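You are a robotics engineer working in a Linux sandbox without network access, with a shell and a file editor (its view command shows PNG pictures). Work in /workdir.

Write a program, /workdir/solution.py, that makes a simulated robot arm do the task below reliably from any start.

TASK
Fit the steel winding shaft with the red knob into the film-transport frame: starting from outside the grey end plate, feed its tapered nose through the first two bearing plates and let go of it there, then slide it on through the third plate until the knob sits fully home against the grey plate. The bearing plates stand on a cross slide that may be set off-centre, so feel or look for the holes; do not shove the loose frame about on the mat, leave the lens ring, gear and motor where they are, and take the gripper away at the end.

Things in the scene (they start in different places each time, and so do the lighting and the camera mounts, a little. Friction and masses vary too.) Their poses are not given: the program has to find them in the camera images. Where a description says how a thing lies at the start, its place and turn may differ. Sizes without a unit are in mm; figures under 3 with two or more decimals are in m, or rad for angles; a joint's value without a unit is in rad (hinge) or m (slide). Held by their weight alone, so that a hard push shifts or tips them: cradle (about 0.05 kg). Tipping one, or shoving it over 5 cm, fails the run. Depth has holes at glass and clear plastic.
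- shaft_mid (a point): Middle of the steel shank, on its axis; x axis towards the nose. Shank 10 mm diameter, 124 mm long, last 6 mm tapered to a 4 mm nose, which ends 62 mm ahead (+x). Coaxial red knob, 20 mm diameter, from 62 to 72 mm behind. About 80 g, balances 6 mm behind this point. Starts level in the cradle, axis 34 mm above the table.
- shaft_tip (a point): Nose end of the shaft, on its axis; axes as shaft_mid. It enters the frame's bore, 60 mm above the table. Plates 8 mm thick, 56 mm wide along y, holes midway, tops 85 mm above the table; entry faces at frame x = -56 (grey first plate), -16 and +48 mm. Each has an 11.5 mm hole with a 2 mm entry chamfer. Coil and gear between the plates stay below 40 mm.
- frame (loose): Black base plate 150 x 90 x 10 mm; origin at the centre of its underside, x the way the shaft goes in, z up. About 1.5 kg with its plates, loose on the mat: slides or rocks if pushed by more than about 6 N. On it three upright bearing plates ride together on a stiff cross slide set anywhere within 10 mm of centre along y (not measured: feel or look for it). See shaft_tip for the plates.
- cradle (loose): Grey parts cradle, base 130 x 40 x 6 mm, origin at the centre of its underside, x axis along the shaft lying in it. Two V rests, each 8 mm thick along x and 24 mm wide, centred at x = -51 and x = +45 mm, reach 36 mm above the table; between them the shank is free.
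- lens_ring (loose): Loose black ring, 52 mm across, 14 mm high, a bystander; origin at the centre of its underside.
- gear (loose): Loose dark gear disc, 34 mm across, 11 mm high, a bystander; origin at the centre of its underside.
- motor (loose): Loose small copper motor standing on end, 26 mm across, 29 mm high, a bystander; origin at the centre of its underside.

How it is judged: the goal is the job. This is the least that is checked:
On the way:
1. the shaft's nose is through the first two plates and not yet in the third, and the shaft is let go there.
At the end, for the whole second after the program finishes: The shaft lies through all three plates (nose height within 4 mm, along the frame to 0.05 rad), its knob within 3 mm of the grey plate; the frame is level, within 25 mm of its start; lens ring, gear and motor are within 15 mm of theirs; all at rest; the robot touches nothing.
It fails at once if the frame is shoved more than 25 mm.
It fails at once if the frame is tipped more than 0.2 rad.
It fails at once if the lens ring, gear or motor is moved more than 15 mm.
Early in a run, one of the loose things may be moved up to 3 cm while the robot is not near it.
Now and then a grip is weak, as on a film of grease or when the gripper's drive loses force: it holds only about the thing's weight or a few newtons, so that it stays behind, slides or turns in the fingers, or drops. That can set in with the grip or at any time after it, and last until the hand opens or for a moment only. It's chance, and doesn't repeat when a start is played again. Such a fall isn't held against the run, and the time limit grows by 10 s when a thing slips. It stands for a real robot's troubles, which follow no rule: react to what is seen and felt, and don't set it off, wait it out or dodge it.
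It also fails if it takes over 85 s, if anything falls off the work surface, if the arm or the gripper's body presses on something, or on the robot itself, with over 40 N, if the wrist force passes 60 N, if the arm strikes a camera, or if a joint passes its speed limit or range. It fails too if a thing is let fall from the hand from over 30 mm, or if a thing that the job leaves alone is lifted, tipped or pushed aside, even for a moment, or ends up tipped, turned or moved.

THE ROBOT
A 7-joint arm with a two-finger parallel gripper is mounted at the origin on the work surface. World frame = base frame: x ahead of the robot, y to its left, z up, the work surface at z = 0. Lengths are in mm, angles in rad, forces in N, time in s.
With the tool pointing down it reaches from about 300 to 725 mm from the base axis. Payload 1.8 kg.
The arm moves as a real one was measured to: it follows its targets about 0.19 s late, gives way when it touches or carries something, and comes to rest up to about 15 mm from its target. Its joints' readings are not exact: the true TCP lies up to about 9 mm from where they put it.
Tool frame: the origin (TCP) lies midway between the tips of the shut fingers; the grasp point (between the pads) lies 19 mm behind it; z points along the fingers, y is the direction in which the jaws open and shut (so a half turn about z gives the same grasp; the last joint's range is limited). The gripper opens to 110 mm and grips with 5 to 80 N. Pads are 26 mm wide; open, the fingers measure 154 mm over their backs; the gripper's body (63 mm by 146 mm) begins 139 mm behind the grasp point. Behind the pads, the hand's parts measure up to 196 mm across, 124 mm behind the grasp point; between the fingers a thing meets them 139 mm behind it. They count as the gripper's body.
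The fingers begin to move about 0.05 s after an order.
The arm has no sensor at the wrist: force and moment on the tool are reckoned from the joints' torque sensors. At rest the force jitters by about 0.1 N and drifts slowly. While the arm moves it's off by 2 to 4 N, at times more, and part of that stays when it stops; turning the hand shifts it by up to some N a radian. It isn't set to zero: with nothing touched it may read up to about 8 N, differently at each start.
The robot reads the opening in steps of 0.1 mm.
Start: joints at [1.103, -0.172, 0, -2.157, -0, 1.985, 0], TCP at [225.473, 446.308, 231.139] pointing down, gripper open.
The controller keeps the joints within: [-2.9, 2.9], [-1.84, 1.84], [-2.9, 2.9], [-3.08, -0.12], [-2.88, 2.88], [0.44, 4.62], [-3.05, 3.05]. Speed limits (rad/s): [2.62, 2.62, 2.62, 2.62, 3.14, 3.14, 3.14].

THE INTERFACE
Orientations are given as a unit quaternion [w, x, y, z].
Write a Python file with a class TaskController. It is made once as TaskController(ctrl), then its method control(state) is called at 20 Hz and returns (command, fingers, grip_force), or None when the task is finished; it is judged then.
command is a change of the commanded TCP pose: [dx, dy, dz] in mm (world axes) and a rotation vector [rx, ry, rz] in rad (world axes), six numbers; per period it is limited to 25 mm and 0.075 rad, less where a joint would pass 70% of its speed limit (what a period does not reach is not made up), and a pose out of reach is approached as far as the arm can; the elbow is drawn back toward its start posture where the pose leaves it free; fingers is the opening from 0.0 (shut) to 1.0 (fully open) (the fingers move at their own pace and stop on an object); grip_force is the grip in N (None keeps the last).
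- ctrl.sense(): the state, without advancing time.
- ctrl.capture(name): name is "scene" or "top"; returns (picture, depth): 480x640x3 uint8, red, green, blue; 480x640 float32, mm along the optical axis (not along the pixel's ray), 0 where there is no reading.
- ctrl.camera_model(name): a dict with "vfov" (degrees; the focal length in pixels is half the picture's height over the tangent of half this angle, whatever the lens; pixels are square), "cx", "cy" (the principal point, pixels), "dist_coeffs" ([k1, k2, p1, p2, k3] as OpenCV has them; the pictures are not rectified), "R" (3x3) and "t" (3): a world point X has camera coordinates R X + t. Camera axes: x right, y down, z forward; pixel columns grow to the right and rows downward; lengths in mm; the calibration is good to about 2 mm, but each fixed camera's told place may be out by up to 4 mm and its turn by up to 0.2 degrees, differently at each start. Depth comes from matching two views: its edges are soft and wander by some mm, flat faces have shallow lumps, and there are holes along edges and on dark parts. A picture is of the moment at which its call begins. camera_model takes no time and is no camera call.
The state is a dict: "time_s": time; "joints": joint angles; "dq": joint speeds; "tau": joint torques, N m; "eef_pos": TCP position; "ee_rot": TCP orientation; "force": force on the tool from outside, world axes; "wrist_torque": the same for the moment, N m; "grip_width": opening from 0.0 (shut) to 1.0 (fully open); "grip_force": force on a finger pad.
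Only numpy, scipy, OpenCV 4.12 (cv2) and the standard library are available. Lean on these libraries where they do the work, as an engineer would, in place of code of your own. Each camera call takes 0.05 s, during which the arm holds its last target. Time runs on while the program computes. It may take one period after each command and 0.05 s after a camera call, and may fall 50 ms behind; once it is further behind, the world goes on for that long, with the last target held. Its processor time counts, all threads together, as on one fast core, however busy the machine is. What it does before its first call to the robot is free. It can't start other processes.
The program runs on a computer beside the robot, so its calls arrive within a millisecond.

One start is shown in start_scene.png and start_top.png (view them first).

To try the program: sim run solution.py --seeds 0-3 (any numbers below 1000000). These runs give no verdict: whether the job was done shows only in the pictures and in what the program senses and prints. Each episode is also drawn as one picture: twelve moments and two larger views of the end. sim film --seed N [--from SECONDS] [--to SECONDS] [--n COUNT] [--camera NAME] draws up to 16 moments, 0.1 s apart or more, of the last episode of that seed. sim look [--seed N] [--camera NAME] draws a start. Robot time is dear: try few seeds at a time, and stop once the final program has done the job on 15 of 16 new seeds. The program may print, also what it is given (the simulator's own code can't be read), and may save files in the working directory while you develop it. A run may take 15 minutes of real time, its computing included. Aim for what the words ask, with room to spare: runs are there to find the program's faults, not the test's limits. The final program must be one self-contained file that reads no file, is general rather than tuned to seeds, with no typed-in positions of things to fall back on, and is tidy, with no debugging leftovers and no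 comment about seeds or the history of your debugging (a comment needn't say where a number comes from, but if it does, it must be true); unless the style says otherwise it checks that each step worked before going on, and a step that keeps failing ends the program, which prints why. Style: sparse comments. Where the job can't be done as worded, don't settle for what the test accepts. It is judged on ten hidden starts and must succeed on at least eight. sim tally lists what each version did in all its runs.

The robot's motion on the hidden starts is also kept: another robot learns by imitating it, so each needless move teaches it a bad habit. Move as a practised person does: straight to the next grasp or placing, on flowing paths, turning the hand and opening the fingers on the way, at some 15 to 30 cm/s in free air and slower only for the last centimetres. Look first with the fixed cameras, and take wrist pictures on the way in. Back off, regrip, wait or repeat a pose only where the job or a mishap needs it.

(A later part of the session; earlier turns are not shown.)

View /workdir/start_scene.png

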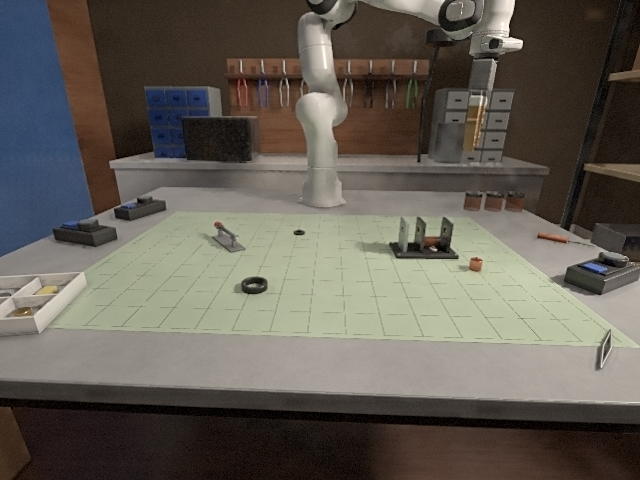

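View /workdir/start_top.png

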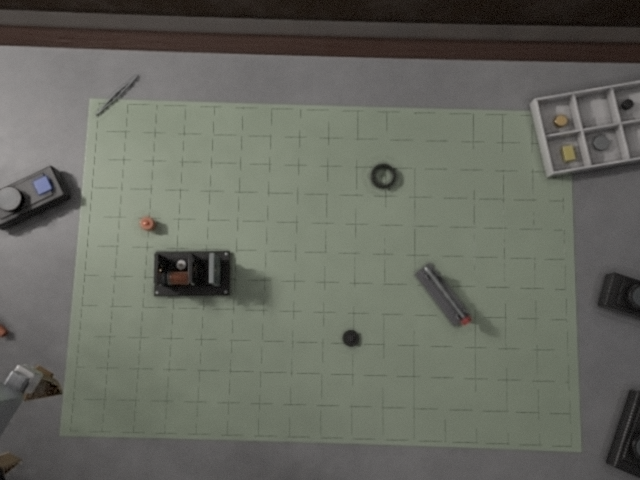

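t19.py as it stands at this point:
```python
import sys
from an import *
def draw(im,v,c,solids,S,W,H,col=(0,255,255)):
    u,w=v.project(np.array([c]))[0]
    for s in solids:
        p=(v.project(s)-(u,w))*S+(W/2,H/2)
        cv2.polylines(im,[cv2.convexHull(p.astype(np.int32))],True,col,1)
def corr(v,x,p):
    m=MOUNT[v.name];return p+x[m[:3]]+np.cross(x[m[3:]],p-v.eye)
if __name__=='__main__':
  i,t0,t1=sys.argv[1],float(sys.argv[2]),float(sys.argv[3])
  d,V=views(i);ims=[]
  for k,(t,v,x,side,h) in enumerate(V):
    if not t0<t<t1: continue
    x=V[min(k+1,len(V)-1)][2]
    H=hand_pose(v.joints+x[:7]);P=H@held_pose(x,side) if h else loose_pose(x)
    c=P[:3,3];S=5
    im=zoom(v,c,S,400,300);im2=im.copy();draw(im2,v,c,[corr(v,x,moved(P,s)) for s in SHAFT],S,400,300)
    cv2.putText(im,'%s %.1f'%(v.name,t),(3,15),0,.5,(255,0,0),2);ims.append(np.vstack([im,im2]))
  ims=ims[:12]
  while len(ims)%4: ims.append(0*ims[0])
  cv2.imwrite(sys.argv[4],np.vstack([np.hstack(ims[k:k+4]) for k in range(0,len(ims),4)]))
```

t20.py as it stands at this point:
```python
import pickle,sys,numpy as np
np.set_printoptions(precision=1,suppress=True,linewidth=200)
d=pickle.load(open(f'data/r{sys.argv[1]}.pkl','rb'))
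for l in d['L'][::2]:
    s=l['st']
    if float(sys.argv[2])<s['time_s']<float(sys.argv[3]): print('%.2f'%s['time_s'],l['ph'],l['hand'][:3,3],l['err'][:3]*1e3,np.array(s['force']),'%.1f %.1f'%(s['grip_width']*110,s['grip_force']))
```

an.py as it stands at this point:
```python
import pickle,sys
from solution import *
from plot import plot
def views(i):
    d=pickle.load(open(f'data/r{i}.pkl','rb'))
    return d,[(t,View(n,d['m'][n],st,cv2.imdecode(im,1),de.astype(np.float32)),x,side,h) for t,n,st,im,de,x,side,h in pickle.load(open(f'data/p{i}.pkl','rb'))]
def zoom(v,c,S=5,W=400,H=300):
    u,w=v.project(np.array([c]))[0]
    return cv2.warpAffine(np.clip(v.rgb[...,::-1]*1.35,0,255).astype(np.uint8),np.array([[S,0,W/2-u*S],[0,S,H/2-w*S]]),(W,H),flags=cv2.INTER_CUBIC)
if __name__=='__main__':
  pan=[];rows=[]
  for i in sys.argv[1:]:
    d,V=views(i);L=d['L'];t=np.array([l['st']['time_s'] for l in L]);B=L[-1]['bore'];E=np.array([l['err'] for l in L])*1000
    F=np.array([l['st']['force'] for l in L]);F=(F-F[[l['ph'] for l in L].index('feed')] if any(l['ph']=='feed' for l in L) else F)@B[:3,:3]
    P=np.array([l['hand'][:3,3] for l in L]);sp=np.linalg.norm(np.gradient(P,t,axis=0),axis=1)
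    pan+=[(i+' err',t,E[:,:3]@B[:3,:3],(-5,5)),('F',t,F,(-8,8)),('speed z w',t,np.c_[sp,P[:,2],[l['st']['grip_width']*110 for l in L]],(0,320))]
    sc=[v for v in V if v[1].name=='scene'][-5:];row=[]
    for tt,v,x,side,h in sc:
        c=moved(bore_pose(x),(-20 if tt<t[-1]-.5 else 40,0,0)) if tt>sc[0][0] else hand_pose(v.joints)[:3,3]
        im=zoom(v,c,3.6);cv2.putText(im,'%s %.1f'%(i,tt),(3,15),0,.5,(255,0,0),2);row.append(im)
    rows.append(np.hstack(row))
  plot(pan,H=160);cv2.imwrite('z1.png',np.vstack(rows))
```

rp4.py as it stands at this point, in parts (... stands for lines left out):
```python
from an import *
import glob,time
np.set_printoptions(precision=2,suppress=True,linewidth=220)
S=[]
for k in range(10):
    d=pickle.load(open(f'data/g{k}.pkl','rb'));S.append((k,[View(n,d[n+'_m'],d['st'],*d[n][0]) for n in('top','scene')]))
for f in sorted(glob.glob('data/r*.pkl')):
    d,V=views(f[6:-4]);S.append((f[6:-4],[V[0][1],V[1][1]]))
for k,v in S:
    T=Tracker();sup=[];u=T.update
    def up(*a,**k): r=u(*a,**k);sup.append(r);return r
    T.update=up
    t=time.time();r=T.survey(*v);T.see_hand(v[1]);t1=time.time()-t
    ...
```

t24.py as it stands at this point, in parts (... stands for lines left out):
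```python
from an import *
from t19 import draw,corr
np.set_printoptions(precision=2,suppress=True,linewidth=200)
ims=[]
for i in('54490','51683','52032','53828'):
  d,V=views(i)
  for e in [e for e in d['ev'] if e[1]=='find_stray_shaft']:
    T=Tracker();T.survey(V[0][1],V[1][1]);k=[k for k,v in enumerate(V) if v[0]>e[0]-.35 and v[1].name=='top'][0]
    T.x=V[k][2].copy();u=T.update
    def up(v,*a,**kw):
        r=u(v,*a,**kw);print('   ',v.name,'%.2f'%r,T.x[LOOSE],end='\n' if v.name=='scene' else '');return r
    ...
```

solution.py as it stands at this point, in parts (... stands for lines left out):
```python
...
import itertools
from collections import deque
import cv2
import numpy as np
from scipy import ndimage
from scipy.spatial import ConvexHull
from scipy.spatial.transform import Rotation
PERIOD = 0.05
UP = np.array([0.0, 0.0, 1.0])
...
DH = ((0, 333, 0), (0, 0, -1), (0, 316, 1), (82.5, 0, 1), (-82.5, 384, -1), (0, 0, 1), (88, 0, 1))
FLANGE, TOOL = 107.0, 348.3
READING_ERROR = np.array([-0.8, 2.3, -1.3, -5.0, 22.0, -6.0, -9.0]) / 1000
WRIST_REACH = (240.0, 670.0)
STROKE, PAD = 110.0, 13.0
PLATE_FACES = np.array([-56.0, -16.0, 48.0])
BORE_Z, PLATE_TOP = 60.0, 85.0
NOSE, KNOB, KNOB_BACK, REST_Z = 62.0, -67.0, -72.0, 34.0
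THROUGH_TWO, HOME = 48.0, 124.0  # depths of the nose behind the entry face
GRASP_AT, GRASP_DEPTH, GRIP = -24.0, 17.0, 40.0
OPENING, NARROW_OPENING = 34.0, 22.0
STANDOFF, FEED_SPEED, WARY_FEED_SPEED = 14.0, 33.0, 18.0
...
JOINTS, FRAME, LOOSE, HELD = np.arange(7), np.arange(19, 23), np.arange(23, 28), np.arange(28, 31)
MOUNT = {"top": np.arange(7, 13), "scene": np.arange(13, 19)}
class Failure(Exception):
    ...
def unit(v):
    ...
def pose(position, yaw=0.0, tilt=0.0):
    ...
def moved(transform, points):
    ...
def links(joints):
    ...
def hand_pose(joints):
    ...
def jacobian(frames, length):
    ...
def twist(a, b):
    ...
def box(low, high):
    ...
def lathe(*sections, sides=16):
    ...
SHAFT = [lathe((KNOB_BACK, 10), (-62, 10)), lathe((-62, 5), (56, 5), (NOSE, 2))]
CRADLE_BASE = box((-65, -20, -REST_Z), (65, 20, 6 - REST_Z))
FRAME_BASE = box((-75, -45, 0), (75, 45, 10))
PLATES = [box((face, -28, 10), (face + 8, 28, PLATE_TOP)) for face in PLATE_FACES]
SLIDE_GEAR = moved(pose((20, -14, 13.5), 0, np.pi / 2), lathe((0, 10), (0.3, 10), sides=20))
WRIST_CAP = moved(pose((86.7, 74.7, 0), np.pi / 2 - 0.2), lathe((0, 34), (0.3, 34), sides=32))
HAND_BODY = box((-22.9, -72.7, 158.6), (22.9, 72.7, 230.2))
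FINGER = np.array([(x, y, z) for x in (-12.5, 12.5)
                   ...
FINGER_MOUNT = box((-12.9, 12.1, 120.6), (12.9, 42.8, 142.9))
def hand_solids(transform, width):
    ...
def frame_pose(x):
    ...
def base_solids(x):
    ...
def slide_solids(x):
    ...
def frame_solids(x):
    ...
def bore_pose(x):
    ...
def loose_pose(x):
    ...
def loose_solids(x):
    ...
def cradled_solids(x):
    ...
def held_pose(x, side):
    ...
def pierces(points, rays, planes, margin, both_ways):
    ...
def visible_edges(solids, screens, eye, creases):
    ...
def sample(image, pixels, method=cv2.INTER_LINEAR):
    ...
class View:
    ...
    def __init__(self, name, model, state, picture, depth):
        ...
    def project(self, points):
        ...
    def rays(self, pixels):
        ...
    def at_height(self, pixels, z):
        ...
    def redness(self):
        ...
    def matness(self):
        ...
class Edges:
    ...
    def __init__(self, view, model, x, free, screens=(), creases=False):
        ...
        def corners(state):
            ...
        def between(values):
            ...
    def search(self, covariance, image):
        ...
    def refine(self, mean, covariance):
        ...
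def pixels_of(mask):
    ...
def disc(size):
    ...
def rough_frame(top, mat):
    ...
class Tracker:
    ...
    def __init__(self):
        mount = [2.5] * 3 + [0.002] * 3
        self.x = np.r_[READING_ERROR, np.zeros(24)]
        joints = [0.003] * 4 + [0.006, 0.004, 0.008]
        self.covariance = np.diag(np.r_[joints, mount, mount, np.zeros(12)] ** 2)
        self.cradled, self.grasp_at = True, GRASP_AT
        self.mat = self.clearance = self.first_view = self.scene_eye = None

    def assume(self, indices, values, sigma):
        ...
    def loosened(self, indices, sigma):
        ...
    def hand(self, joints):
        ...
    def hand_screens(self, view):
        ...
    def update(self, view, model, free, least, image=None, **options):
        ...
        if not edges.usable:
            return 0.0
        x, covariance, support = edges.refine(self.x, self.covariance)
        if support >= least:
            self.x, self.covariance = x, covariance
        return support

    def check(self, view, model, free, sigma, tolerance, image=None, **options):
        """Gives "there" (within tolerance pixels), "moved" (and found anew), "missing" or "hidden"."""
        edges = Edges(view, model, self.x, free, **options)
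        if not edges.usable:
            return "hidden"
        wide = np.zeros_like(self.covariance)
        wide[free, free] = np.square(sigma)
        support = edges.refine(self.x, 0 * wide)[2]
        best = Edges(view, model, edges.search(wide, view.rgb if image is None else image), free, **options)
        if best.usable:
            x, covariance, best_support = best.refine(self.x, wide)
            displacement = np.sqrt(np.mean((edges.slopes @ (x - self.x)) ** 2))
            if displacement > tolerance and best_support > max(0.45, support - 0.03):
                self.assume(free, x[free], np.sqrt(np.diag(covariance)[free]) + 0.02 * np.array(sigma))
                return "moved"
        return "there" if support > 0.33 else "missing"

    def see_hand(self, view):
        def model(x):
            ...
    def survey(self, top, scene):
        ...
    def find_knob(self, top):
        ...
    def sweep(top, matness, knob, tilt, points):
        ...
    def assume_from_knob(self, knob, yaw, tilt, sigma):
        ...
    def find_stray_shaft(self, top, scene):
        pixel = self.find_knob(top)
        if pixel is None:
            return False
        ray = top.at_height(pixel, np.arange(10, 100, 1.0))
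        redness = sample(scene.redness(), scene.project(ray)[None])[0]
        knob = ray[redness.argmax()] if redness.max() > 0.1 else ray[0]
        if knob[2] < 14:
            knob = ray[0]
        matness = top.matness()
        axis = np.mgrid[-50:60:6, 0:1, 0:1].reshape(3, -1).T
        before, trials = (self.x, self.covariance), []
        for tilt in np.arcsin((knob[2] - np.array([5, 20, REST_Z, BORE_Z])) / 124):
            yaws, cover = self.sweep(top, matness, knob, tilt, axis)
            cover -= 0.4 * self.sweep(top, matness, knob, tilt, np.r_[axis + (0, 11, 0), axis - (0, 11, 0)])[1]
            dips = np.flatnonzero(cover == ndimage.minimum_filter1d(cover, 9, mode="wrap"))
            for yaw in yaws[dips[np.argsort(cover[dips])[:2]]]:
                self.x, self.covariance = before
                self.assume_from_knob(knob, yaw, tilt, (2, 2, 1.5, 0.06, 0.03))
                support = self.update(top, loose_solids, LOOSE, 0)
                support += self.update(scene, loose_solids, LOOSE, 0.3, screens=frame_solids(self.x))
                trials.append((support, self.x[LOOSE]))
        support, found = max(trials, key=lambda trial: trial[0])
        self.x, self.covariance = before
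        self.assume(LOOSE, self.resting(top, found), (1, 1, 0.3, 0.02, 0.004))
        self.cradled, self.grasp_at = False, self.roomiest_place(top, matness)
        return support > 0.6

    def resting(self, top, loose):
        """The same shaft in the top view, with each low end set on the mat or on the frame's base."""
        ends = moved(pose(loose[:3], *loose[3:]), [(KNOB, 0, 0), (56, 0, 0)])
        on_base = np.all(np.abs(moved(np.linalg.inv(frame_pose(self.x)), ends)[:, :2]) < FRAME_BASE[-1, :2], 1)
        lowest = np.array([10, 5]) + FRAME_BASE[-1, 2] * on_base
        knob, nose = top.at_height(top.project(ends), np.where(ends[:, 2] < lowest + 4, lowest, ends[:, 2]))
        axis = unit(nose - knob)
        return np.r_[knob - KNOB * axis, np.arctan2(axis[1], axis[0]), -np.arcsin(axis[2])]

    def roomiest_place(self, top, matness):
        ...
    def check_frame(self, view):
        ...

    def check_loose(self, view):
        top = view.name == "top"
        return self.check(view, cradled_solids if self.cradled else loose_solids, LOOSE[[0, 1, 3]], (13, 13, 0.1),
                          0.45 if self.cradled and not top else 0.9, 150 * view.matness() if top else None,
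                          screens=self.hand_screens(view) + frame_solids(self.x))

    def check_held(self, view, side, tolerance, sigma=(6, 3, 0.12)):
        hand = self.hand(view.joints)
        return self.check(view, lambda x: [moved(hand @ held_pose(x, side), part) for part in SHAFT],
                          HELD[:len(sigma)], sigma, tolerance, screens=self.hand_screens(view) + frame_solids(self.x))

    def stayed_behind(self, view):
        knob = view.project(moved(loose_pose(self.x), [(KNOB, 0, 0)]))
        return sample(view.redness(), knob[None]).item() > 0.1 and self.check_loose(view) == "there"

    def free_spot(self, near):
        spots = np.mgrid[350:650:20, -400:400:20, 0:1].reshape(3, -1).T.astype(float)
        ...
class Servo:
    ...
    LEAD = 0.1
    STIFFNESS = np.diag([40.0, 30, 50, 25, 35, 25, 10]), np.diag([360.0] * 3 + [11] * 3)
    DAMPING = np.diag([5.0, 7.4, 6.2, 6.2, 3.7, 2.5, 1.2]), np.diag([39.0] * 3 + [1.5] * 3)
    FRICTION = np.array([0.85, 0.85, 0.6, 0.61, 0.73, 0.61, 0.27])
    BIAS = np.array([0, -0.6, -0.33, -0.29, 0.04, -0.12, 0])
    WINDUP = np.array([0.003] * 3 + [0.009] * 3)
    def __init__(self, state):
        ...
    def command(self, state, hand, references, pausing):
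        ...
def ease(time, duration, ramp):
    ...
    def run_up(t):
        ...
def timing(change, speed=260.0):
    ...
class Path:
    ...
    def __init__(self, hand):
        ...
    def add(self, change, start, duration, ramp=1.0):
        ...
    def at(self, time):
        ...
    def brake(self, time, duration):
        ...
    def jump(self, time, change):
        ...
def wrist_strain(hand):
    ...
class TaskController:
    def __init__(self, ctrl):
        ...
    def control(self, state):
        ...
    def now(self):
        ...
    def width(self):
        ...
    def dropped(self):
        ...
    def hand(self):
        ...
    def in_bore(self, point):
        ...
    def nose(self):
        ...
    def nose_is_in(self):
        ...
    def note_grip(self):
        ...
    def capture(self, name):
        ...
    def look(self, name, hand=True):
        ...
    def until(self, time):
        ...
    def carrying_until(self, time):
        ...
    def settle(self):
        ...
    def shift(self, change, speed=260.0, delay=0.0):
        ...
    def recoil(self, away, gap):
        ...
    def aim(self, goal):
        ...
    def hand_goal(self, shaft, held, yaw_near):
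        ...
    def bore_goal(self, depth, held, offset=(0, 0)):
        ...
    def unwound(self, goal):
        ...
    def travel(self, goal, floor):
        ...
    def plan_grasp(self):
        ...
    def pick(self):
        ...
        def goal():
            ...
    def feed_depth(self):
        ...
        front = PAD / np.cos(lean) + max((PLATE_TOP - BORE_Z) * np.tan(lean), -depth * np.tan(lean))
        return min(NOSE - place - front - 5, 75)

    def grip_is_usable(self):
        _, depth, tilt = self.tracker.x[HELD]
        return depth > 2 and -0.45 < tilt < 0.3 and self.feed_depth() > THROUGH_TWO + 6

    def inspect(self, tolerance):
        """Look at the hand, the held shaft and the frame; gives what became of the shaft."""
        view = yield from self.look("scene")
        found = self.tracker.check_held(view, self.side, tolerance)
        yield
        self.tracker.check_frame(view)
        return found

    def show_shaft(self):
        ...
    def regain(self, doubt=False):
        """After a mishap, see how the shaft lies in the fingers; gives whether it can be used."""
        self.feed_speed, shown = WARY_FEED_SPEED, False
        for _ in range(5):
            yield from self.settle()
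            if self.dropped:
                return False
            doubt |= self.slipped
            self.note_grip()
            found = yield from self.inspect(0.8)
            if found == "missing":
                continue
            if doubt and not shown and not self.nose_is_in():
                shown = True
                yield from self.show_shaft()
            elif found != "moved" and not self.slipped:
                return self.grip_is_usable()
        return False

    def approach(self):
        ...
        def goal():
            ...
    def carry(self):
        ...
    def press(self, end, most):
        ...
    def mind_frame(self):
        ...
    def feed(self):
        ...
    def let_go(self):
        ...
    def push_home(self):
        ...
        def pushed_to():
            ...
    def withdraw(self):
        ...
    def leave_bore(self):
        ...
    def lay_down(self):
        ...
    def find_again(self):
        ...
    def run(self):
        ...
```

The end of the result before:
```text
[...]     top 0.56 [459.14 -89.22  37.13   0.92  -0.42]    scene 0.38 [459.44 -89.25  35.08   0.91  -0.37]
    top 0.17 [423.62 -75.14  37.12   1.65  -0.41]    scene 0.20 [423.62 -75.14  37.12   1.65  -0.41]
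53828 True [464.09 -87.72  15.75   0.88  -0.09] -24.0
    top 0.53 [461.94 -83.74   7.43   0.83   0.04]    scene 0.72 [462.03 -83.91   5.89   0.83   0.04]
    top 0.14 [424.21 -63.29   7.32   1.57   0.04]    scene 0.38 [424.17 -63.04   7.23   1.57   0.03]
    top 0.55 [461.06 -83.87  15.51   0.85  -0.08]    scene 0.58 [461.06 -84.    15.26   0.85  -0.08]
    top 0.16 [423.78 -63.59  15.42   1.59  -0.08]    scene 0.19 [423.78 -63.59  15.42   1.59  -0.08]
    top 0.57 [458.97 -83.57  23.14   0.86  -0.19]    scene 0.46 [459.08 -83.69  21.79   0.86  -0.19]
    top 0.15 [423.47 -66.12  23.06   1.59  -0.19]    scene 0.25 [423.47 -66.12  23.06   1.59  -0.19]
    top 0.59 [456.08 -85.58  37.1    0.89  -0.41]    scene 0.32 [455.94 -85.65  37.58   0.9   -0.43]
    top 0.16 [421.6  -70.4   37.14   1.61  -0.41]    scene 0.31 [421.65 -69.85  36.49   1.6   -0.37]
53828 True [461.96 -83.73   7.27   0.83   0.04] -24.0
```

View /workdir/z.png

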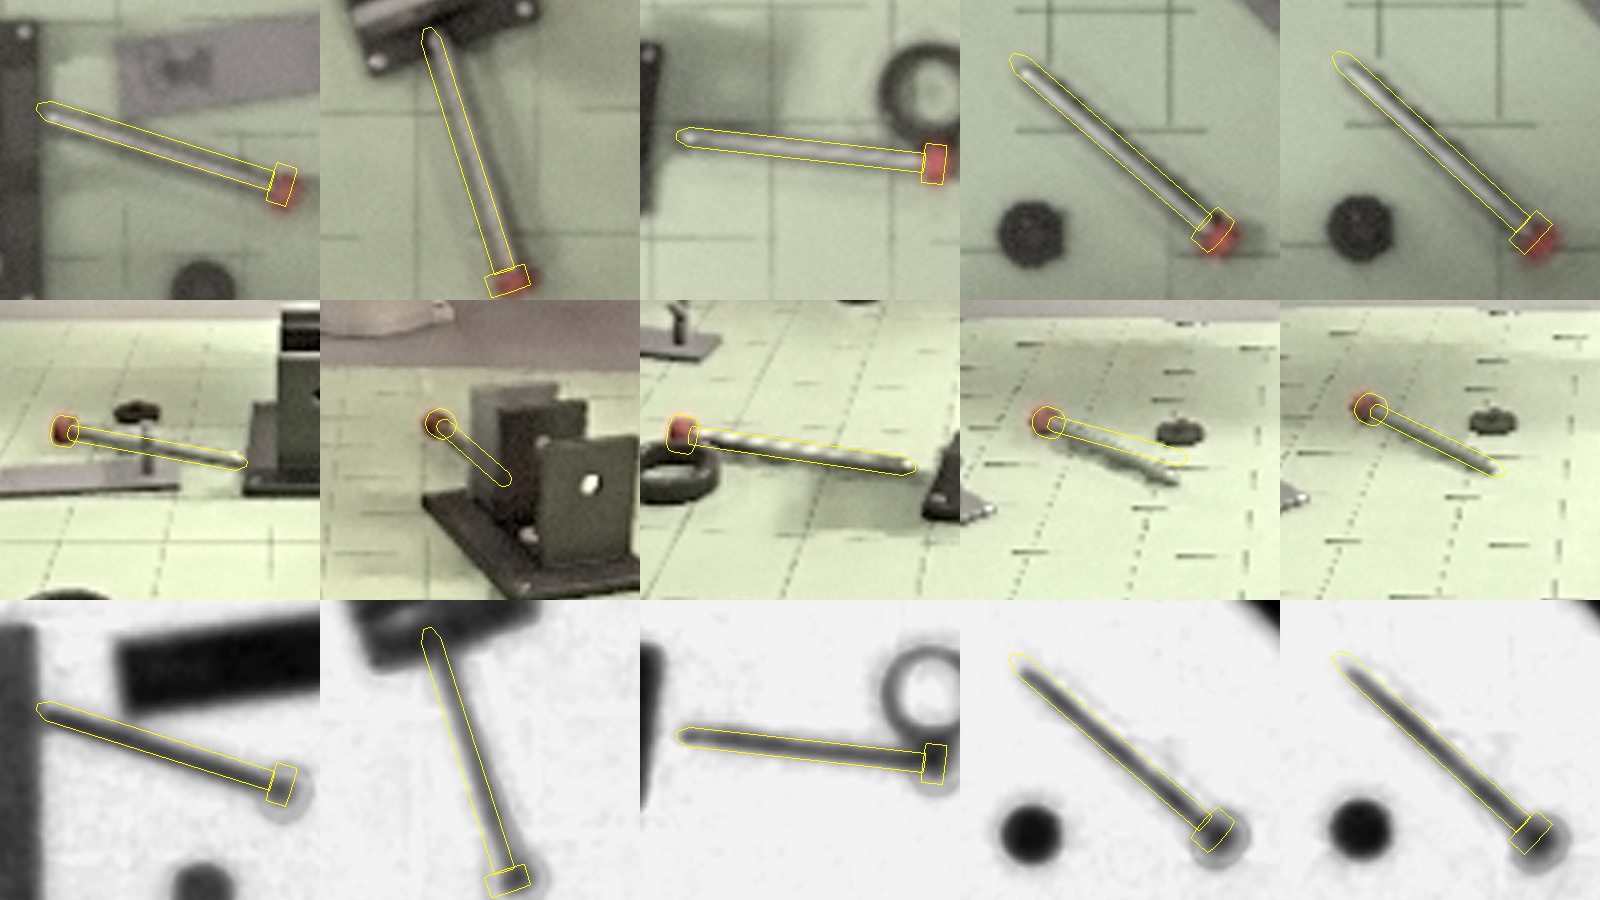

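```bash
cd /workdir && python3 - <<'E'
s=open('solution.py').read()
def rep(a,b):
    global s
    assert s.count(a)==1,(s.count(a),a)
    s=s.replace(a,b)
rep('''        for tilt in np.arcsin((knob[2] - np.array([5, 20, REST_Z, BORE_Z])) / 124):
''','''        for nose_z, credit in ((5, 0.3), (20, 0), (REST_Z, 0), (BORE_Z, 0)):
            tilt = np.arcsin((knob[2] - nose_z) / 124)
''')
rep('''                trials.append((support, self.x[LOOSE]))
        support, found = max''','''                trials.append((support + credit, support, self.x[LOOSE]))
        _, support, found = max''')
rep('''        top = view.name == "top"
        return self.check(view, cradled_solids if self.cradled else loose_solids, LOOSE[[0, 1, 3]], (13, 13, 0.1),
                          0.45 if self.cradled and not top else 0.9, 150 * view.matness() if top else None,
''','''        top = view.name == "top"
        if not top and not self.cradled:
            return "hidden"  # seen from the side, a shaft on the mat merges with its shadow
        return self.check(view, cradled_solids if self.cradled else loose_solids, LOOSE[[0, 1, 3]], (13, 13, 0.1),
                          0.9 if top else 0.45, 150 * view.matness() if top else None,
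''')
open('solution.py','w').write(s)
E
OMP_NUM_THREADS=1 python3 t24.py | grep True
mk(){ (cat solution.py; echo "FAULT=$2"; cat devtail.py) > $1.py; }
mk f1 "[('carry',1.0,0.6,9.05)]"; mk f2 "[('carry',0.1,0.9,9.6)]"
sim run f1.py --seeds 106 >o1 2>&1 & sim run f2.py --seeds 107 >o2 2>&1; wait; cat o1 o2; sim tally | tail -3
```

```text
54490 True [466.12 -75.91   7.27   1.24   0.04] -24.0
51683 True [391.22  94.88  12.72   0.3   -0.04] -24.0
52032 True [634.7  -73.04   7.26   1.46   0.04] -22.0
53828 True [462.68 -86.48   7.27   0.86   0.04] -24.0
53828 True [461.96 -83.73   7.27   0.83   0.04] -24.0
seed 106: ran (23.62 s, 0.07 s of it while the program computed)
  peaks (forces smoothed over 0.04 s; joint_speed as a share of its limit): {'wrist_N': 3.14, 'joint_speed': 0.35}
  printed:
    fault ('carry', 1.0, 0.6, 9.05) at 6.88
    (12.38, 'press', 13.93, False) depth 17.0
    (13.93, 'press', 16.62, False) depth 65.4
    (18.68, 'press', 19.93, False) depth 57.3
    (19.93, 'press', 20.52, True) depth 63.2
    Done: the knob was felt to meet the grey plate.
    id 53696 frame [528.16 170.23   0.35   9.54] held [-23.67  17.34   0.  ] dq [-0.71  2.75 -2.42 -4.42 21.38 -5.48 -0.89]
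seed 106 drawn, picture: /workdir/pics/film_37_106.png
1 run
seed 107: ran (23.51 s, 0.11 s of it while the program computed)
  peaks (forces smoothed over 0.04 s; joint_speed as a share of its limit): {'wrist_N': 2.32, 'joint_speed': 0.35}
  printed:
    (1.66, 'check_loose', 'top', 'moved') [ 0.    0.    0.    0.   -4.23  0.47  0.   -0.01  0.    0.    0.    0.  ] 
    fault ('carry', 0.1, 0.9, 9.6) at 5.06
    (5.86, 'check_held', 'scene', 'moved') [ 0.    0.    0.    0.    0.    0.    0.    0.    0.    2.95 -3.37  0.14] 
    (7.51, 'check_held', 'scene', 'moved') [ 0.    0.    0.    0.    0.    0.    0.    0.    0.   -6.48 -6.74 -0.09] 
    (12.01, 'press', 13.71, False) depth 17.6
    (13.71, 'press', 16.51, False) depth 67.4
    (16.61, 'check_held', 'scene', 'missing') [0. 0. 0. 0. 0. 0. 0. 0. 0. 0. 0. 0.] 
    (18.61, 'press', 19.81, False) depth 60.5
    (19.81, 'press', 20.41, True) depth 67.6
    Done: the knob was felt to meet the grey plate.
    id 52664 frame [448.95  77.92   2.36  -0.5 ] held [-27.48   6.51   0.05] dq [-1.02  1.75 -2.03 -5.06 23.18 -6.19 -6.58]
seed 107 drawn, picture: /workdir/pics/film_38_107.png
1 run
version 15, f2.py: 1 runs, on seeds 107; peak wrist force 2 N, highest fall 0 mm, largest shift of a thing to be left alone 1 mm
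version 16, f1.py: 1 runs, on seeds 106; peak wrist force 3 N, highest fall 0 mm, largest shift of a thing to be left alone 1 mm
The program as it stands hasn't run.
```

```bash
cd /workdir && export OMP_NUM_THREADS=1; mk(){ (cat solution.py; echo "FAULT=$2"; cat devtail.py) > $1.py; }
mk f1 "[('carry',1.0,0.6,9.05)]"; sed -i 's/self.cradled, self.grasp_at = True, GRASP_AT/self.cradled, self.grasp_at = True, -33.0/' f1.py
sim run f1.py --seeds 108; sim tally | tail -2;  python3 t19.py 52664 5 17.5 z.png
```

View /workdir/z.png

```text
seed 108: ran (41.01 s, 0.26 s of it while the program computed)
  peaks (forces smoothed over 0.04 s; joint_speed as a share of its limit): {'wrist_N': 3.16, 'joint_speed': 0.36}
  printed:
    fault ('carry', 1.0, 0.6, 9.05) at 6.25
    (7.05, 'check_held', 'scene', 'moved') [ 0.    0.    0.    0.    0.    0.    0.    0.    0.   -2.24  5.01 -0.17] 
    (8.45, 'check_held', 'scene', 'moved') [ 0.    0.    0.    0.    0.    0.    0.    0.    0.    4.38 -0.42  0.04] 
    (9.8, 'check_held', 'scene', 'missing') [0. 0. 0. 0. 0. 0. 0. 0. 0. 0. 0. 0.] 
    (10.5, 'check_held', 'scene', 'missing') [0. 0. 0. 0. 0. 0. 0. 0. 0. 0. 0. 0.] 
    (10.7, 'check_held', 'scene', 'missing') [0. 0. 0. 0. 0. 0. 0. 0. 0. 0. 0. 0.] 
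    (10.9, 'check_held', 'scene', 'missing') [0. 0. 0. 0. 0. 0. 0. 0. 0. 0. 0. 0.] 
    (11.1, 'check_held', 'scene', 'missing') [0. 0. 0. 0. 0. 0. 0. 0. 0. 0. 0. 0.] 
    (11.3, 'check_held', 'scene', 'missing') [0. 0. 0. 0. 0. 0. 0. 0. 0. 0. 0. 0.] 
    (9.85, 'regain', 11.35, False) depth -14.2
    (5.25, 'carry', 11.35, False) depth -14.2
    (20.4, 'find_stray_shaft', 'top', np.True_) [  0.     0.     0.     0.   -70.37 166.53 -23.97   0.08   0.09   0.     0.     0.  ] [ 489.99   67.85    0.55   -4.91  463.42 -135.99    9.96    0.59    0.09  -30.28   22.18   -0.13]
    (21.41, 'check_loose', 'top', 'moved') [ 0.    0.    0.    0.   -5.65  1.4   0.   -0.02  0.    0.    0.    0.  ] 
    (26.61, 'check_held', 'scene', 'moved') [ 0.    0.    0.    0.    0.    0.    0.    0.    0.   -6.62 -0.78 -0.08] 
    (26.81, 'check_held', 'scene', 'moved') [ 0.    0.    0.    0.    0.    0.    0.    0.    0.    0.91 -2.99  0.06] 
    (29.41, 'press', 31.16, False) depth 18.6
    (31.16, 'press', 34.06, False) depth 72.0
    (36.11, 'press', 37.21, False) depth 62.7
    (37.21, 'press', 37.86, True) depth 70.2
    Done: the knob was felt to meet the grey plate.
    id 55488 frame [489.94  67.72   0.55  -4.91] held [-30.     6.53  -0.03] dq [  0.17   2.38  -2.4   -4.09  23.49  -6.49 -10.41]
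seed 108 drawn, picture: /workdir/pics/film_39_108.png
1 run
version 17, f1.py: 1 runs, on seeds 108; peak wrist force 3 N, highest fall 1 mm, largest shift of a thing to be left alone 1 mm
The program as it stands hasn't run.
```

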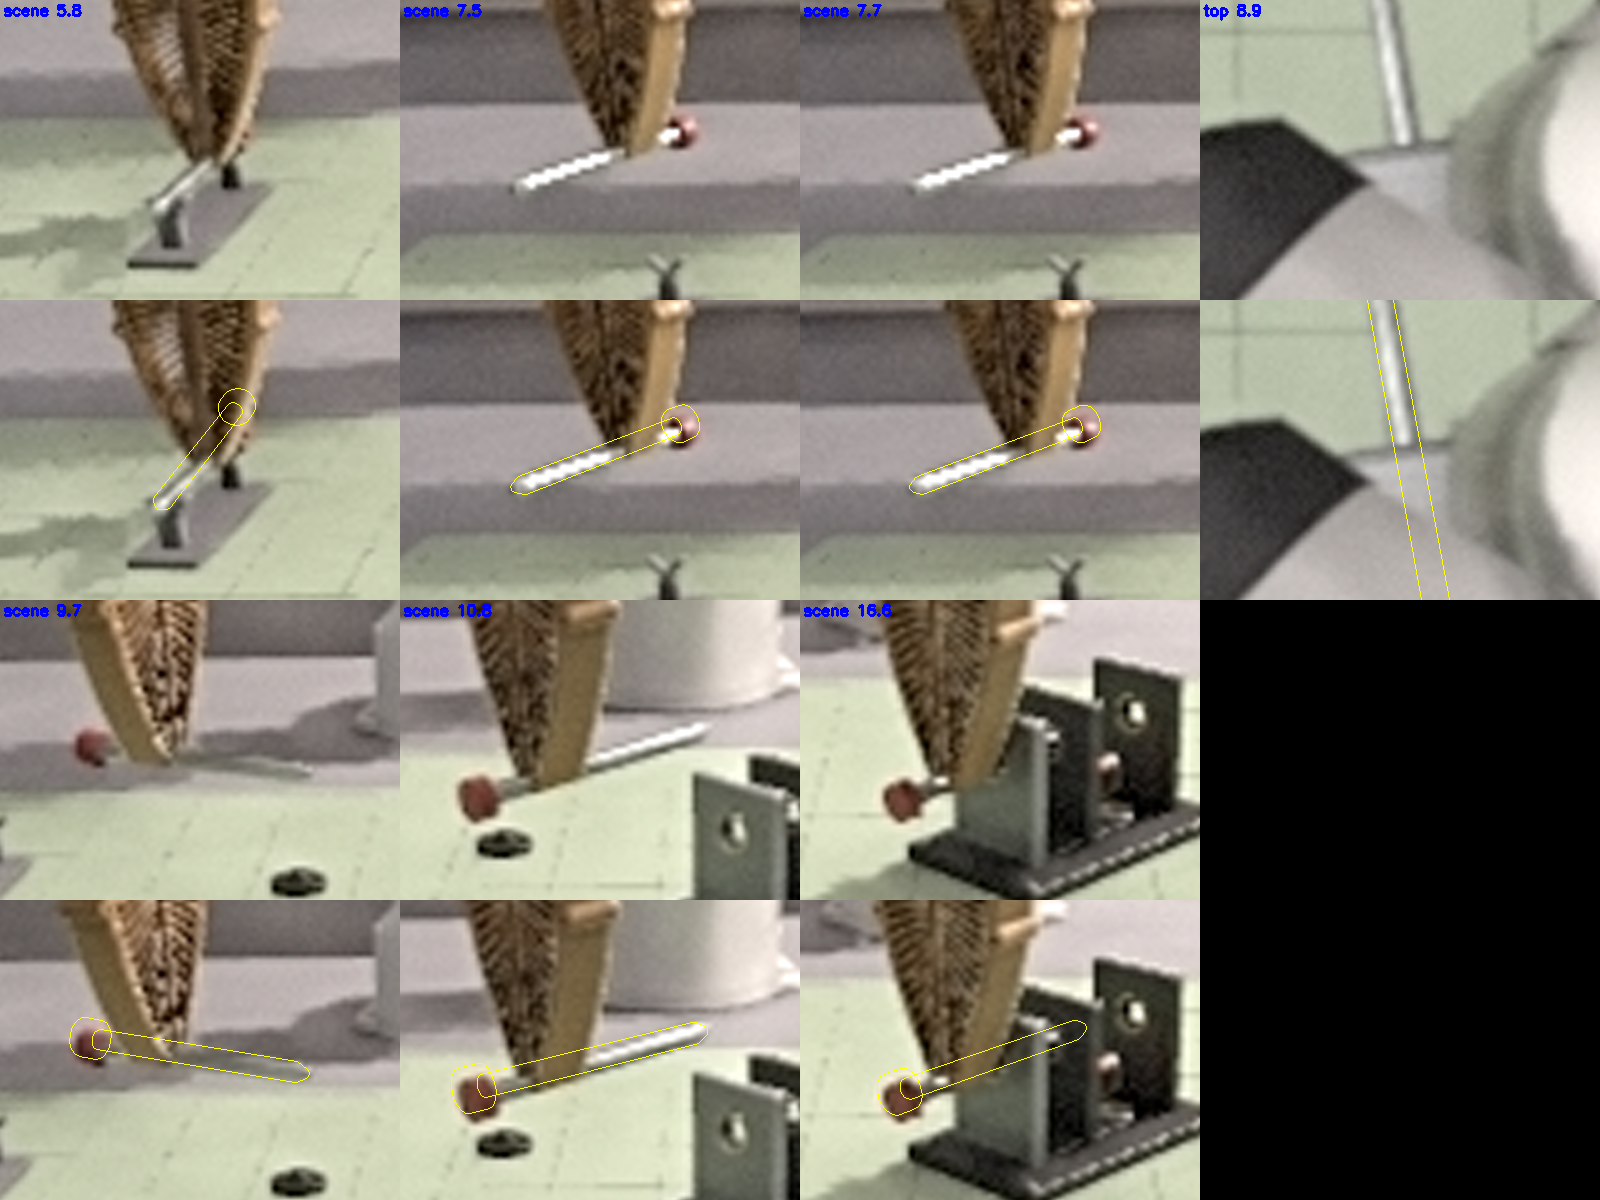

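```bash
cd /workdir && export OMP_NUM_THREADS=1; python3 t19.py 55488 6.9 10.6 z.png; python3 t19.py 55488 20 29 z1.png;  python3 t20.py 55488 6.1 7.6
```

View /workdir/z.png

View /workdir/z1.png

```text
6.15 carry [ 493.5 -289.1   85.5] [-2.9 -1.3 -1.7] [ 4.8  1.  -4.4] 6.3 40.0
6.30 carry [ 478.2 -262.7  100.7] [-1.2 -1.4 -1.6] [ 4.1  0.  -4. ] 6.3 40.0
6.40 regain [ 465.8 -241.5  107.3] [-0.2 -0.4 -0.9] [ 4.7  1.  -3.9] 8.3 3.7
6.50 regain [ 452.8 -218.4  110.3] [ 1.4 -1.5 -2.2] [ 4.6  0.5 -4.2] 9.0 1.6
6.60 regain [ 440.1 -194.4  110.8] [ 2.9 -3.5 -1.2] [ 2.9  2.9 -4.6] 9.1 1.4
6.70 regain [ 431.2 -177.   112. ] [ 3.5 -5.1 -1.1] [ 4.7  3.8 -2.6] 9.1 1.5
6.80 regain [ 427.9 -173.1  113.7] [ 3.1 -1.8 -2.3] [ 2.6  3.  -3.9] 9.1 1.7
6.90 regain [ 428.7 -176.6  113.9] [ 1.8  2.9 -2.4] [ 3.9  1.5 -3.2] 9.1 1.7
7.05 regain [ 429.7 -177.   110.1] [0.8 3.3 1.4] [ 4.6  1.  -4.1] 6.6 40.0
7.15 show_shaft [ 429.8 -174.7  108.7] [0.6 1.1 2.8] [ 2.6  1.1 -4.1] 6.6 40.0
7.25 show_shaft [ 430.4 -174.5  109.7] [0.  0.8 1.8] [ 3.3  0.8 -4.4] 5.7 25.7
7.35 show_shaft [ 430.9 -174.9  110.9] [-0.5  1.2  0.6] [ 3.9  1.6 -3.5] 5.7 25.4
7.45 show_shaft [ 431.1 -174.8  111.5] [-0.7  1.1 -0. ] [ 2.5  1.8 -6.3] 5.7 25.4
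7.55 show_shaft [ 430.9 -174.2  111.4] [-0.5  0.5  0.1] [ 2.9  1.9 -4. ] 5.7 25.4
```

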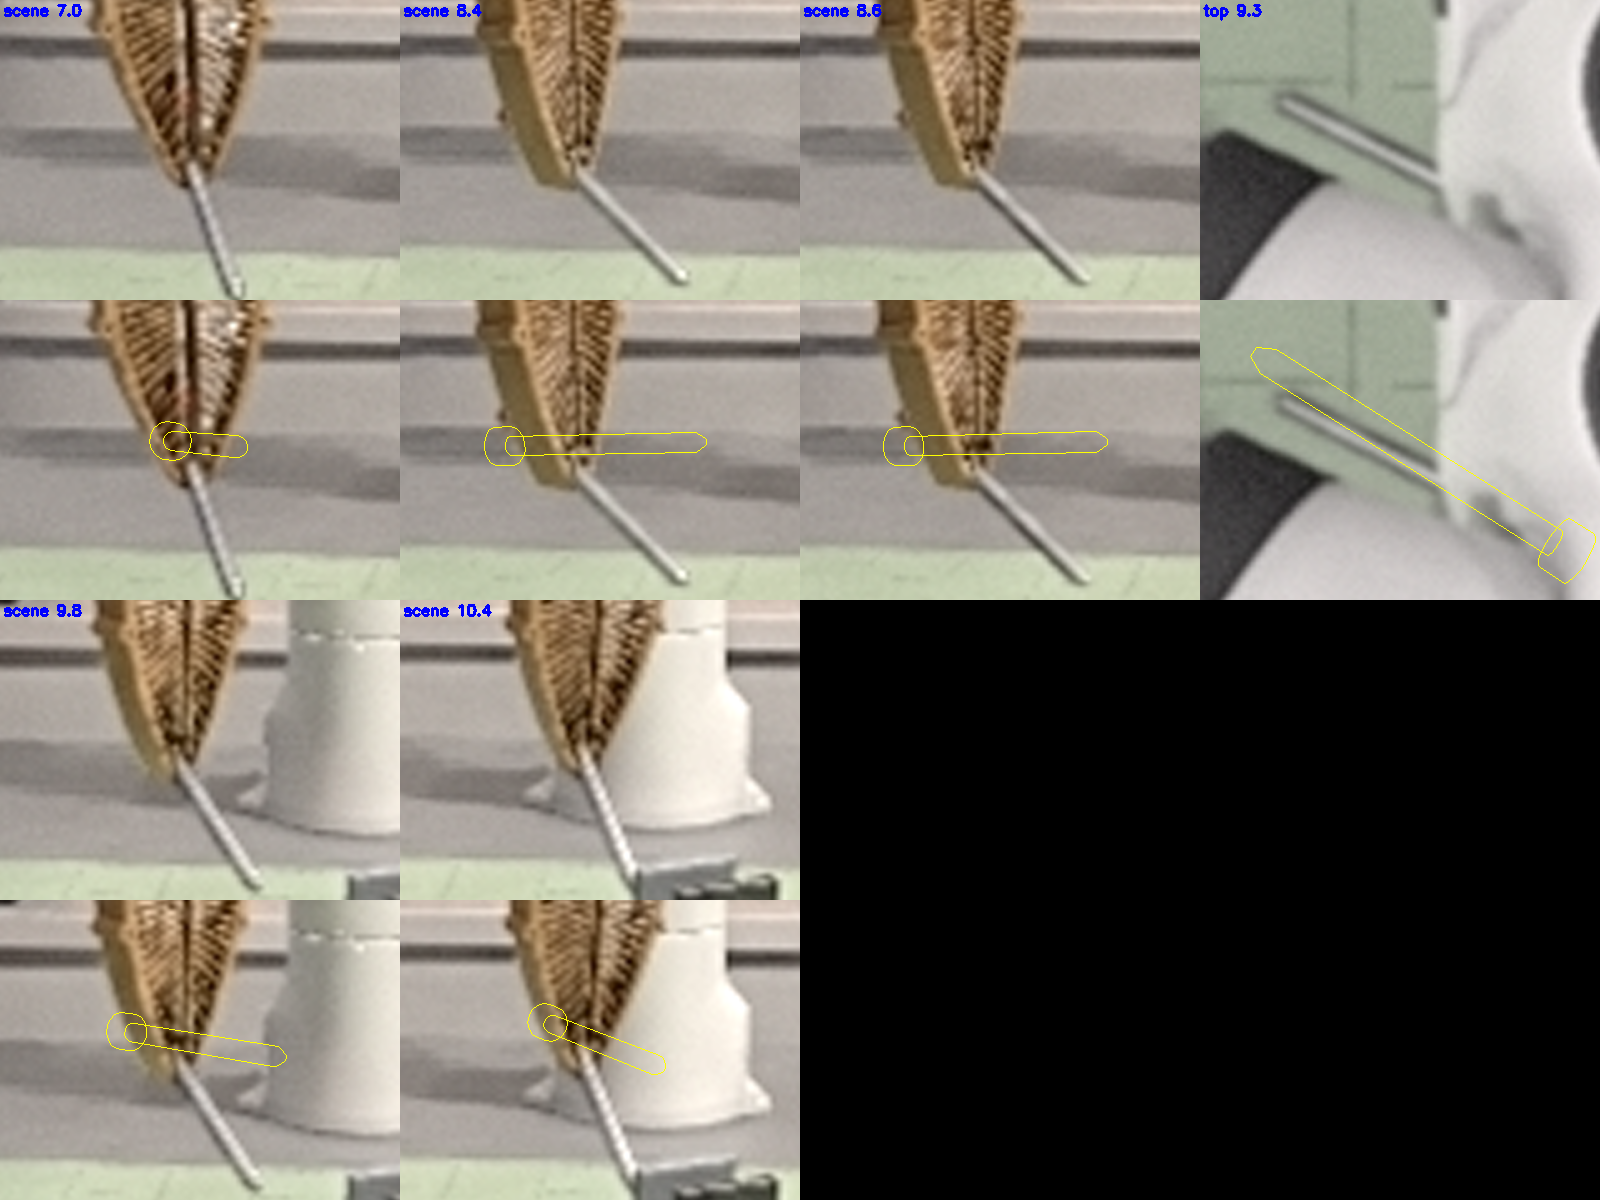

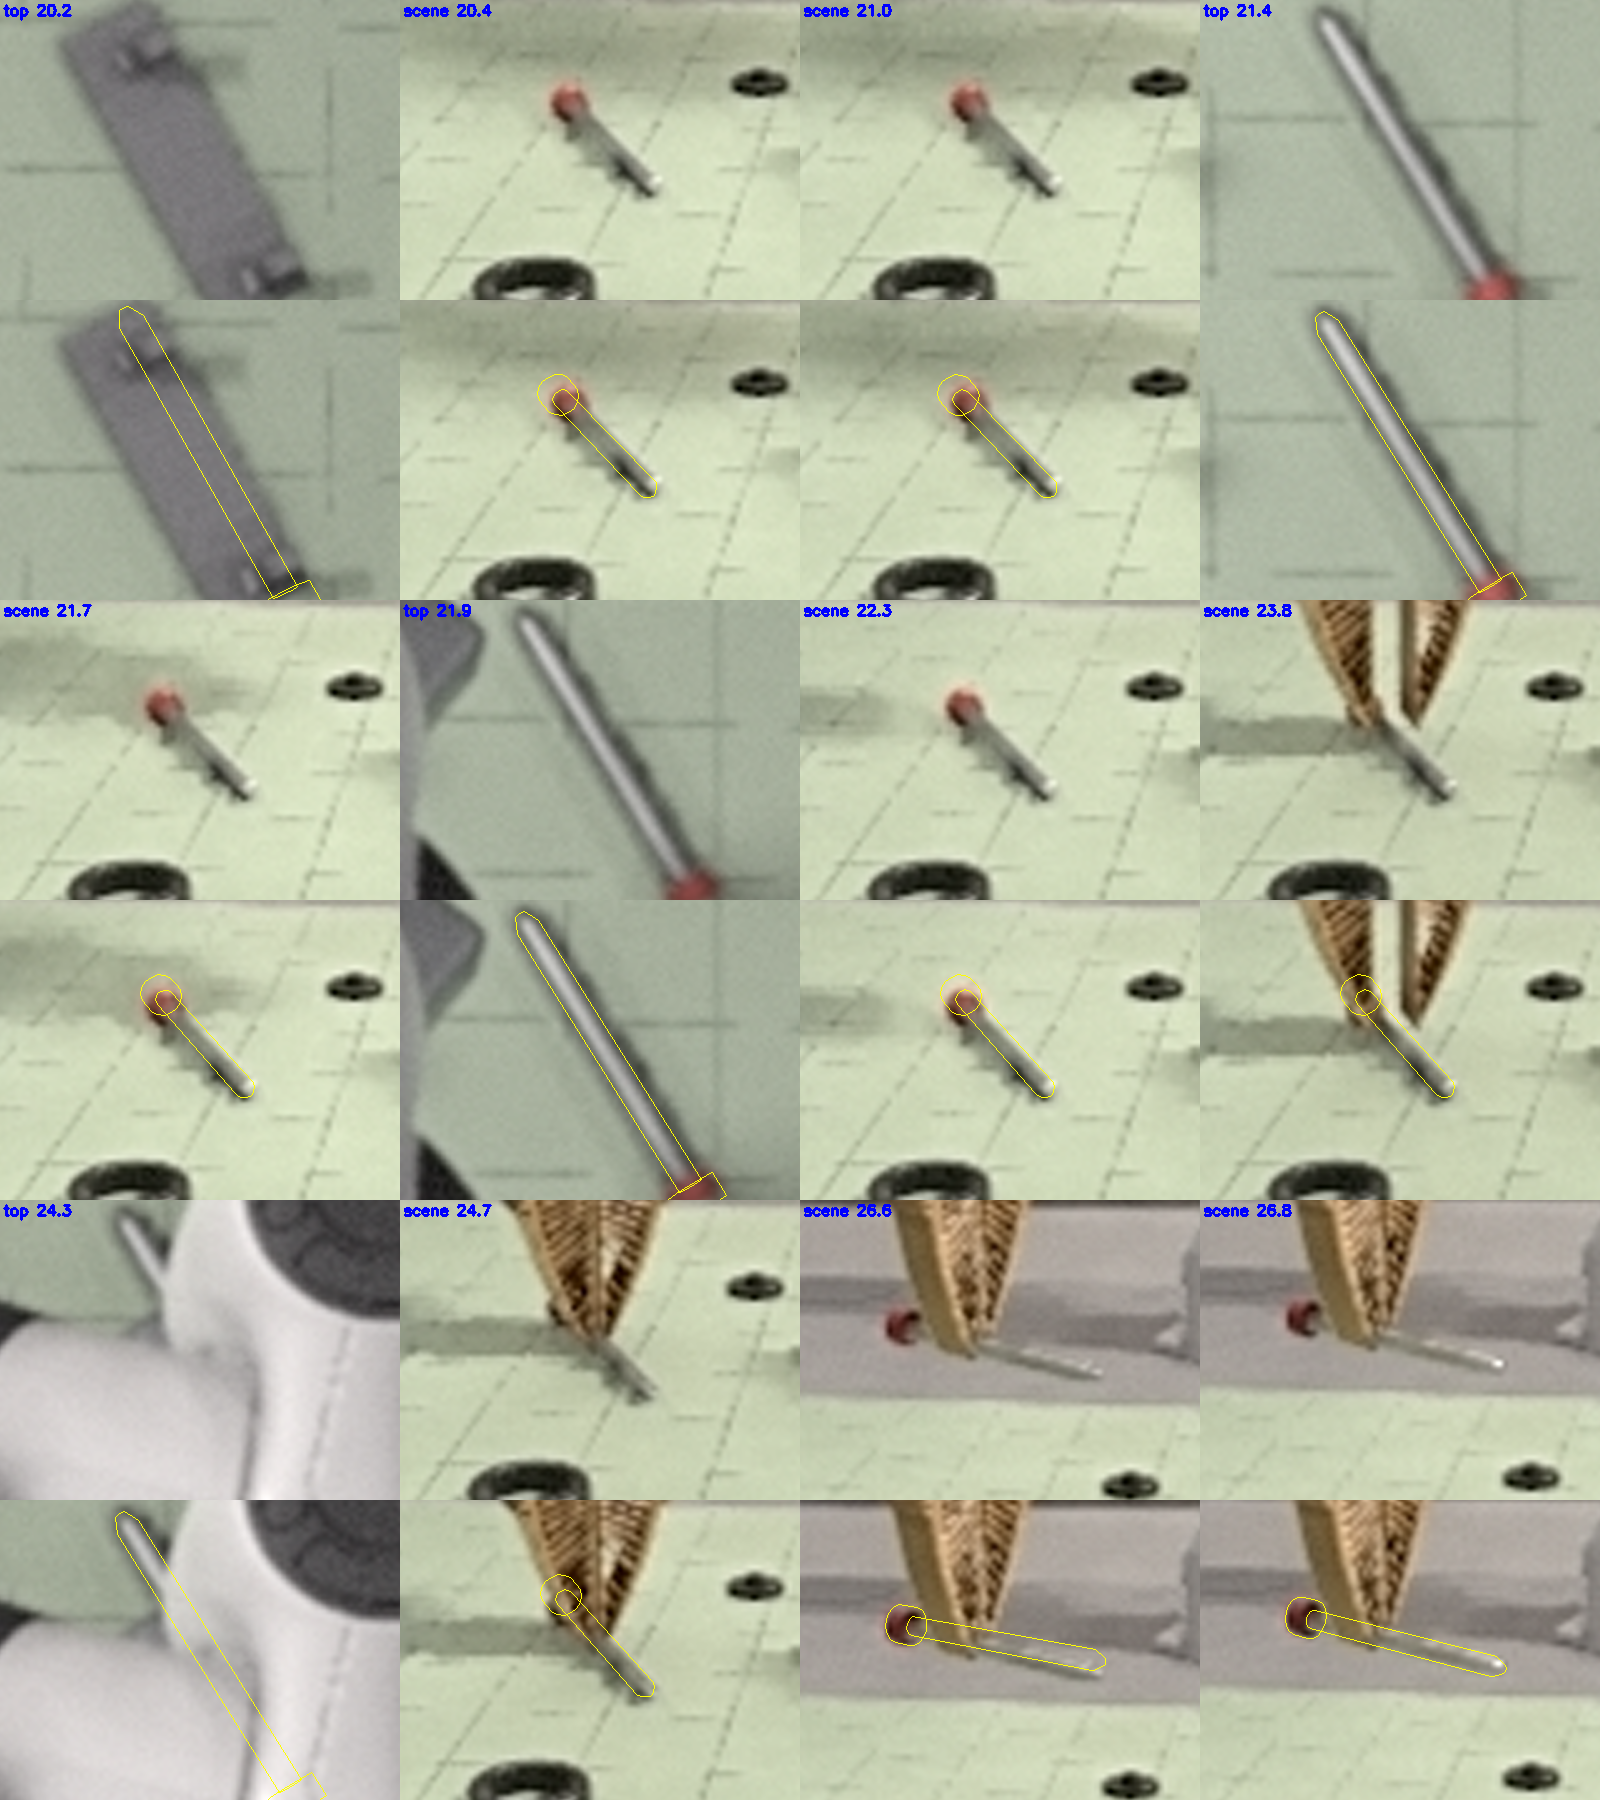

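```bash
cd /workdir && python3 - <<'E'
s=open('solution.py').read()
def rep(a,b):
    global s
    assert s.count(a)==1,(s.count(a),a)
    s=s.replace(a,b)
def between(a,b,new):
    global s
    i=s.index(a);j=s.index(b,i);s=s[:i]+new+s[j:]
rep("def check(self, view, model, free, sigma, tolerance, image=None, **options):","def check(self, view, model, free, sigma, tolerance, image=None, others=(), **options):")
between("        best = Edges(view, model, edges.search(wide","            displacement =",'''        fits = []
        for start in [edges] + [Edges(view, model, x, free, **options) for x in others]:
            if start.usable:
                best = Edges(view, model, start.search(wide, view.rgb if image is None else image), free, **options)
                if best.usable:
                    x, covariance, best_support = best.refine(start.x, wide)
                    fits.append((x, covariance, best_support - 0.1 * (start is not edges)))
        if fits:
            x, covariance, best_support = max(fits, key=lambda fit: fit[2])
''')
between("    def check_held(","    def stayed_behind",'''    def check_held(self, view, side, tolerance, sigma=(6, 3, 0.12), turns=()):
        hand = self.hand(view.joints)
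        return self.check(view, lambda x: [moved(hand @ held_pose(x, side), part) for part in SHAFT],
                          HELD[:len(sigma)], sigma, tolerance, None,
                          [self.x + turn * np.eye(len(self.x))[HELD[2]] for turn in turns],
                          screens=self.hand_screens(view) + frame_solids(self.x))

''')
rep("def inspect(self, tolerance):","def inspect(self, tolerance, turns=()):")
rep("self.tracker.check_held(view, self.side, tolerance)","self.tracker.check_held(view, self.side, tolerance, turns=turns)")
rep("self.inspect(0.8)","self.inspect(0.8, turns=(0.45, 0.9))")
rep("if doubt and not shown and not self.nose_is_in():","if doubt and not shown and not self.nose_is_in() and self.tracker.x[HELD[2]] < 0.45:")
rep("self.resting(top, found)","self.resting(top, matness, found)")
between("    def resting(","        axis = unit(nose - knob)",'''    def resting(self, top, matness, loose):
        """The same shaft in the top view, with its ends set on the mat or the frame's base where they rest on them."""
        shaft = pose(loose[:3], *loose[3:])
        around = moved(shaft, [(x, y, 0) for x in range(-80, 71, 5) for y in (-17, 17)])
        bare = sample(matness, top.project(around)[None]).min() > 0.6
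        ends = moved(shaft, [(KNOB, 0, 0), (56, 0, 0)])
        on_base = np.all(np.abs(moved(np.linalg.inv(frame_pose(self.x)), ends)[:, :2]) < FRAME_BASE[-1, :2], 1)
        lowest = np.array([10, 5]) + FRAME_BASE[-1, 2] * on_base
        knob, nose = top.at_height(top.project(ends), np.where(bare | (ends[:, 2] < lowest + 4), lowest, ends[:, 2]))
''')
open('solution.py','w').write(s)
E
sed -i "s/'52032','53828')/'52032','53828','55488')/" t24.py; export OMP_NUM_THREADS=1; python3 t24.py | grep True
cat > t25.py <<'E'
import glob,os,time
from an import *
np.set_printoptions(precision=2,suppress=True,linewidth=200)
for f in sorted(glob.glob('data/r*.pkl'),key=os.path.getmtime):
    i=f[6:-4];d,V=views(i);out=[]
    for k,(t,v,x,side,h) in enumerate(V[:-1]):
        if not h or v.name!='scene':continue
        T=Tracker();T.x=V[k+1][2].copy();T.covariance=d['cov']
        if i=='55488' and t<12: T.x[HELD]=(-33,17,0)
        x=T.x.copy();t0=time.time();r=T.check_held(v,side,.8,turns=(.45,.9));dt=time.time()-t0
        out.append('%.1f:'%t+r[:2]+(str((T.x-x)[HELD]) if r=='moved' else ''))
    print(i,*out,'%.0fms'%(dt*1e3))
E
python3 t25.py
```

```text
54490 True [466.12 -75.91   7.27   1.24   0.04] -24.0
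51683 True [391.22  94.88  12.72   0.3   -0.04] -24.0
52032 True [634.7  -73.04   7.26   1.46   0.04] -22.0
53828 True [462.68 -86.48   7.27   0.86   0.04] -24.0
53828 True [461.96 -83.73   7.27   0.83   0.04] -24.0
55488 True [ 461.55 -134.82    7.28    0.56    0.04] -24.0
52497 6.4:th 6.9:th 10.4:hi 6ms
54271 6.9:th 7.2:th 10.7:th 51ms
54080 7.9:th 9.1:th 12.7:th 72ms
53853 7.2:th 7.5:th 10.9:th 89ms
51903 7.6:th 8.7:th 12.1:th 63ms
51969 7.7:th 8.6:th 11.9:th 64ms
53839 7.7:th 9.0:th 12.3:hi 8ms
52256 7.1:th 7.7:th 8.4:th 9.1:th 9.3:th 12.1:mo[ 0.54  2.42 -0.07] 101ms
53436 7.4:th 8.1:th 8.3:th 8.9:th 9.1:th 12.0:hi 11ms
52032 6.4:th 15.8:th 16.6:th 17.2:th 17.4:th 20.2:th 86ms
53723 6.5:th 6.7:th 6.9:th 7.1:th 9.4:th 10.1:th 10.3:th 10.5:th 10.7:th 11.7:th 12.0:mo[-1.03  0.22  0.04] 15.4:th 79ms
53066 6.5:mo[-1.9   8.12  0.01] 7.0:mo[-2.41  8.22  0.01] 8.7:mo[-2.58  8.78  0.  ] 9.7:th 11.0:th 11.7:th 11.9:th 17.0:th 79ms
54490 14.3:th 16.0:th 17.3:th 17.8:th 23.1:hi 10ms
51683 7.3:th 8.2:th 10.4:hi 18.1:hi 20.1:th 21.0:th 21.2:th 26.4:hi 11ms
53828 7.2:mi 24.8:th 26.5:th 27.7:th 27.9:th 33.3:th 44ms
52664 5.8:th 7.5:th 7.7:th 9.7:mo[-2.13 -2.67 -0.03] 10.8:mo[-1.89 -3.59 -0.03] 16.6:mo[-2.29 -1.78 -0.09] 62ms
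53696 7.6:th 9.2:th 10.7:th 11.4:th 16.7:hi 6ms
55488 7.0:mo[ 3.16 -2.1   0.58] 8.4:mo[-0.53 -1.15  0.62] 8.6:mo[-0.23 -1.29  0.63] 9.8:mo[ 2.11 -1.32  0.63] 10.4:mo[-0.    0.65  0.58] 10.7:mo[-0.    1.36  0.6 ] 10.8:mo[-0.    1.    0.59] 11.1:mo[-0.    0.95  0.59] 11.2:mo[-0.    1.2   0.61] 24.7:th 26.6:mo[ 0.73 -2.6   0.06] 26.8:th 27.0:th 28.1:th 28.5:th 34.2:hi 7ms
```

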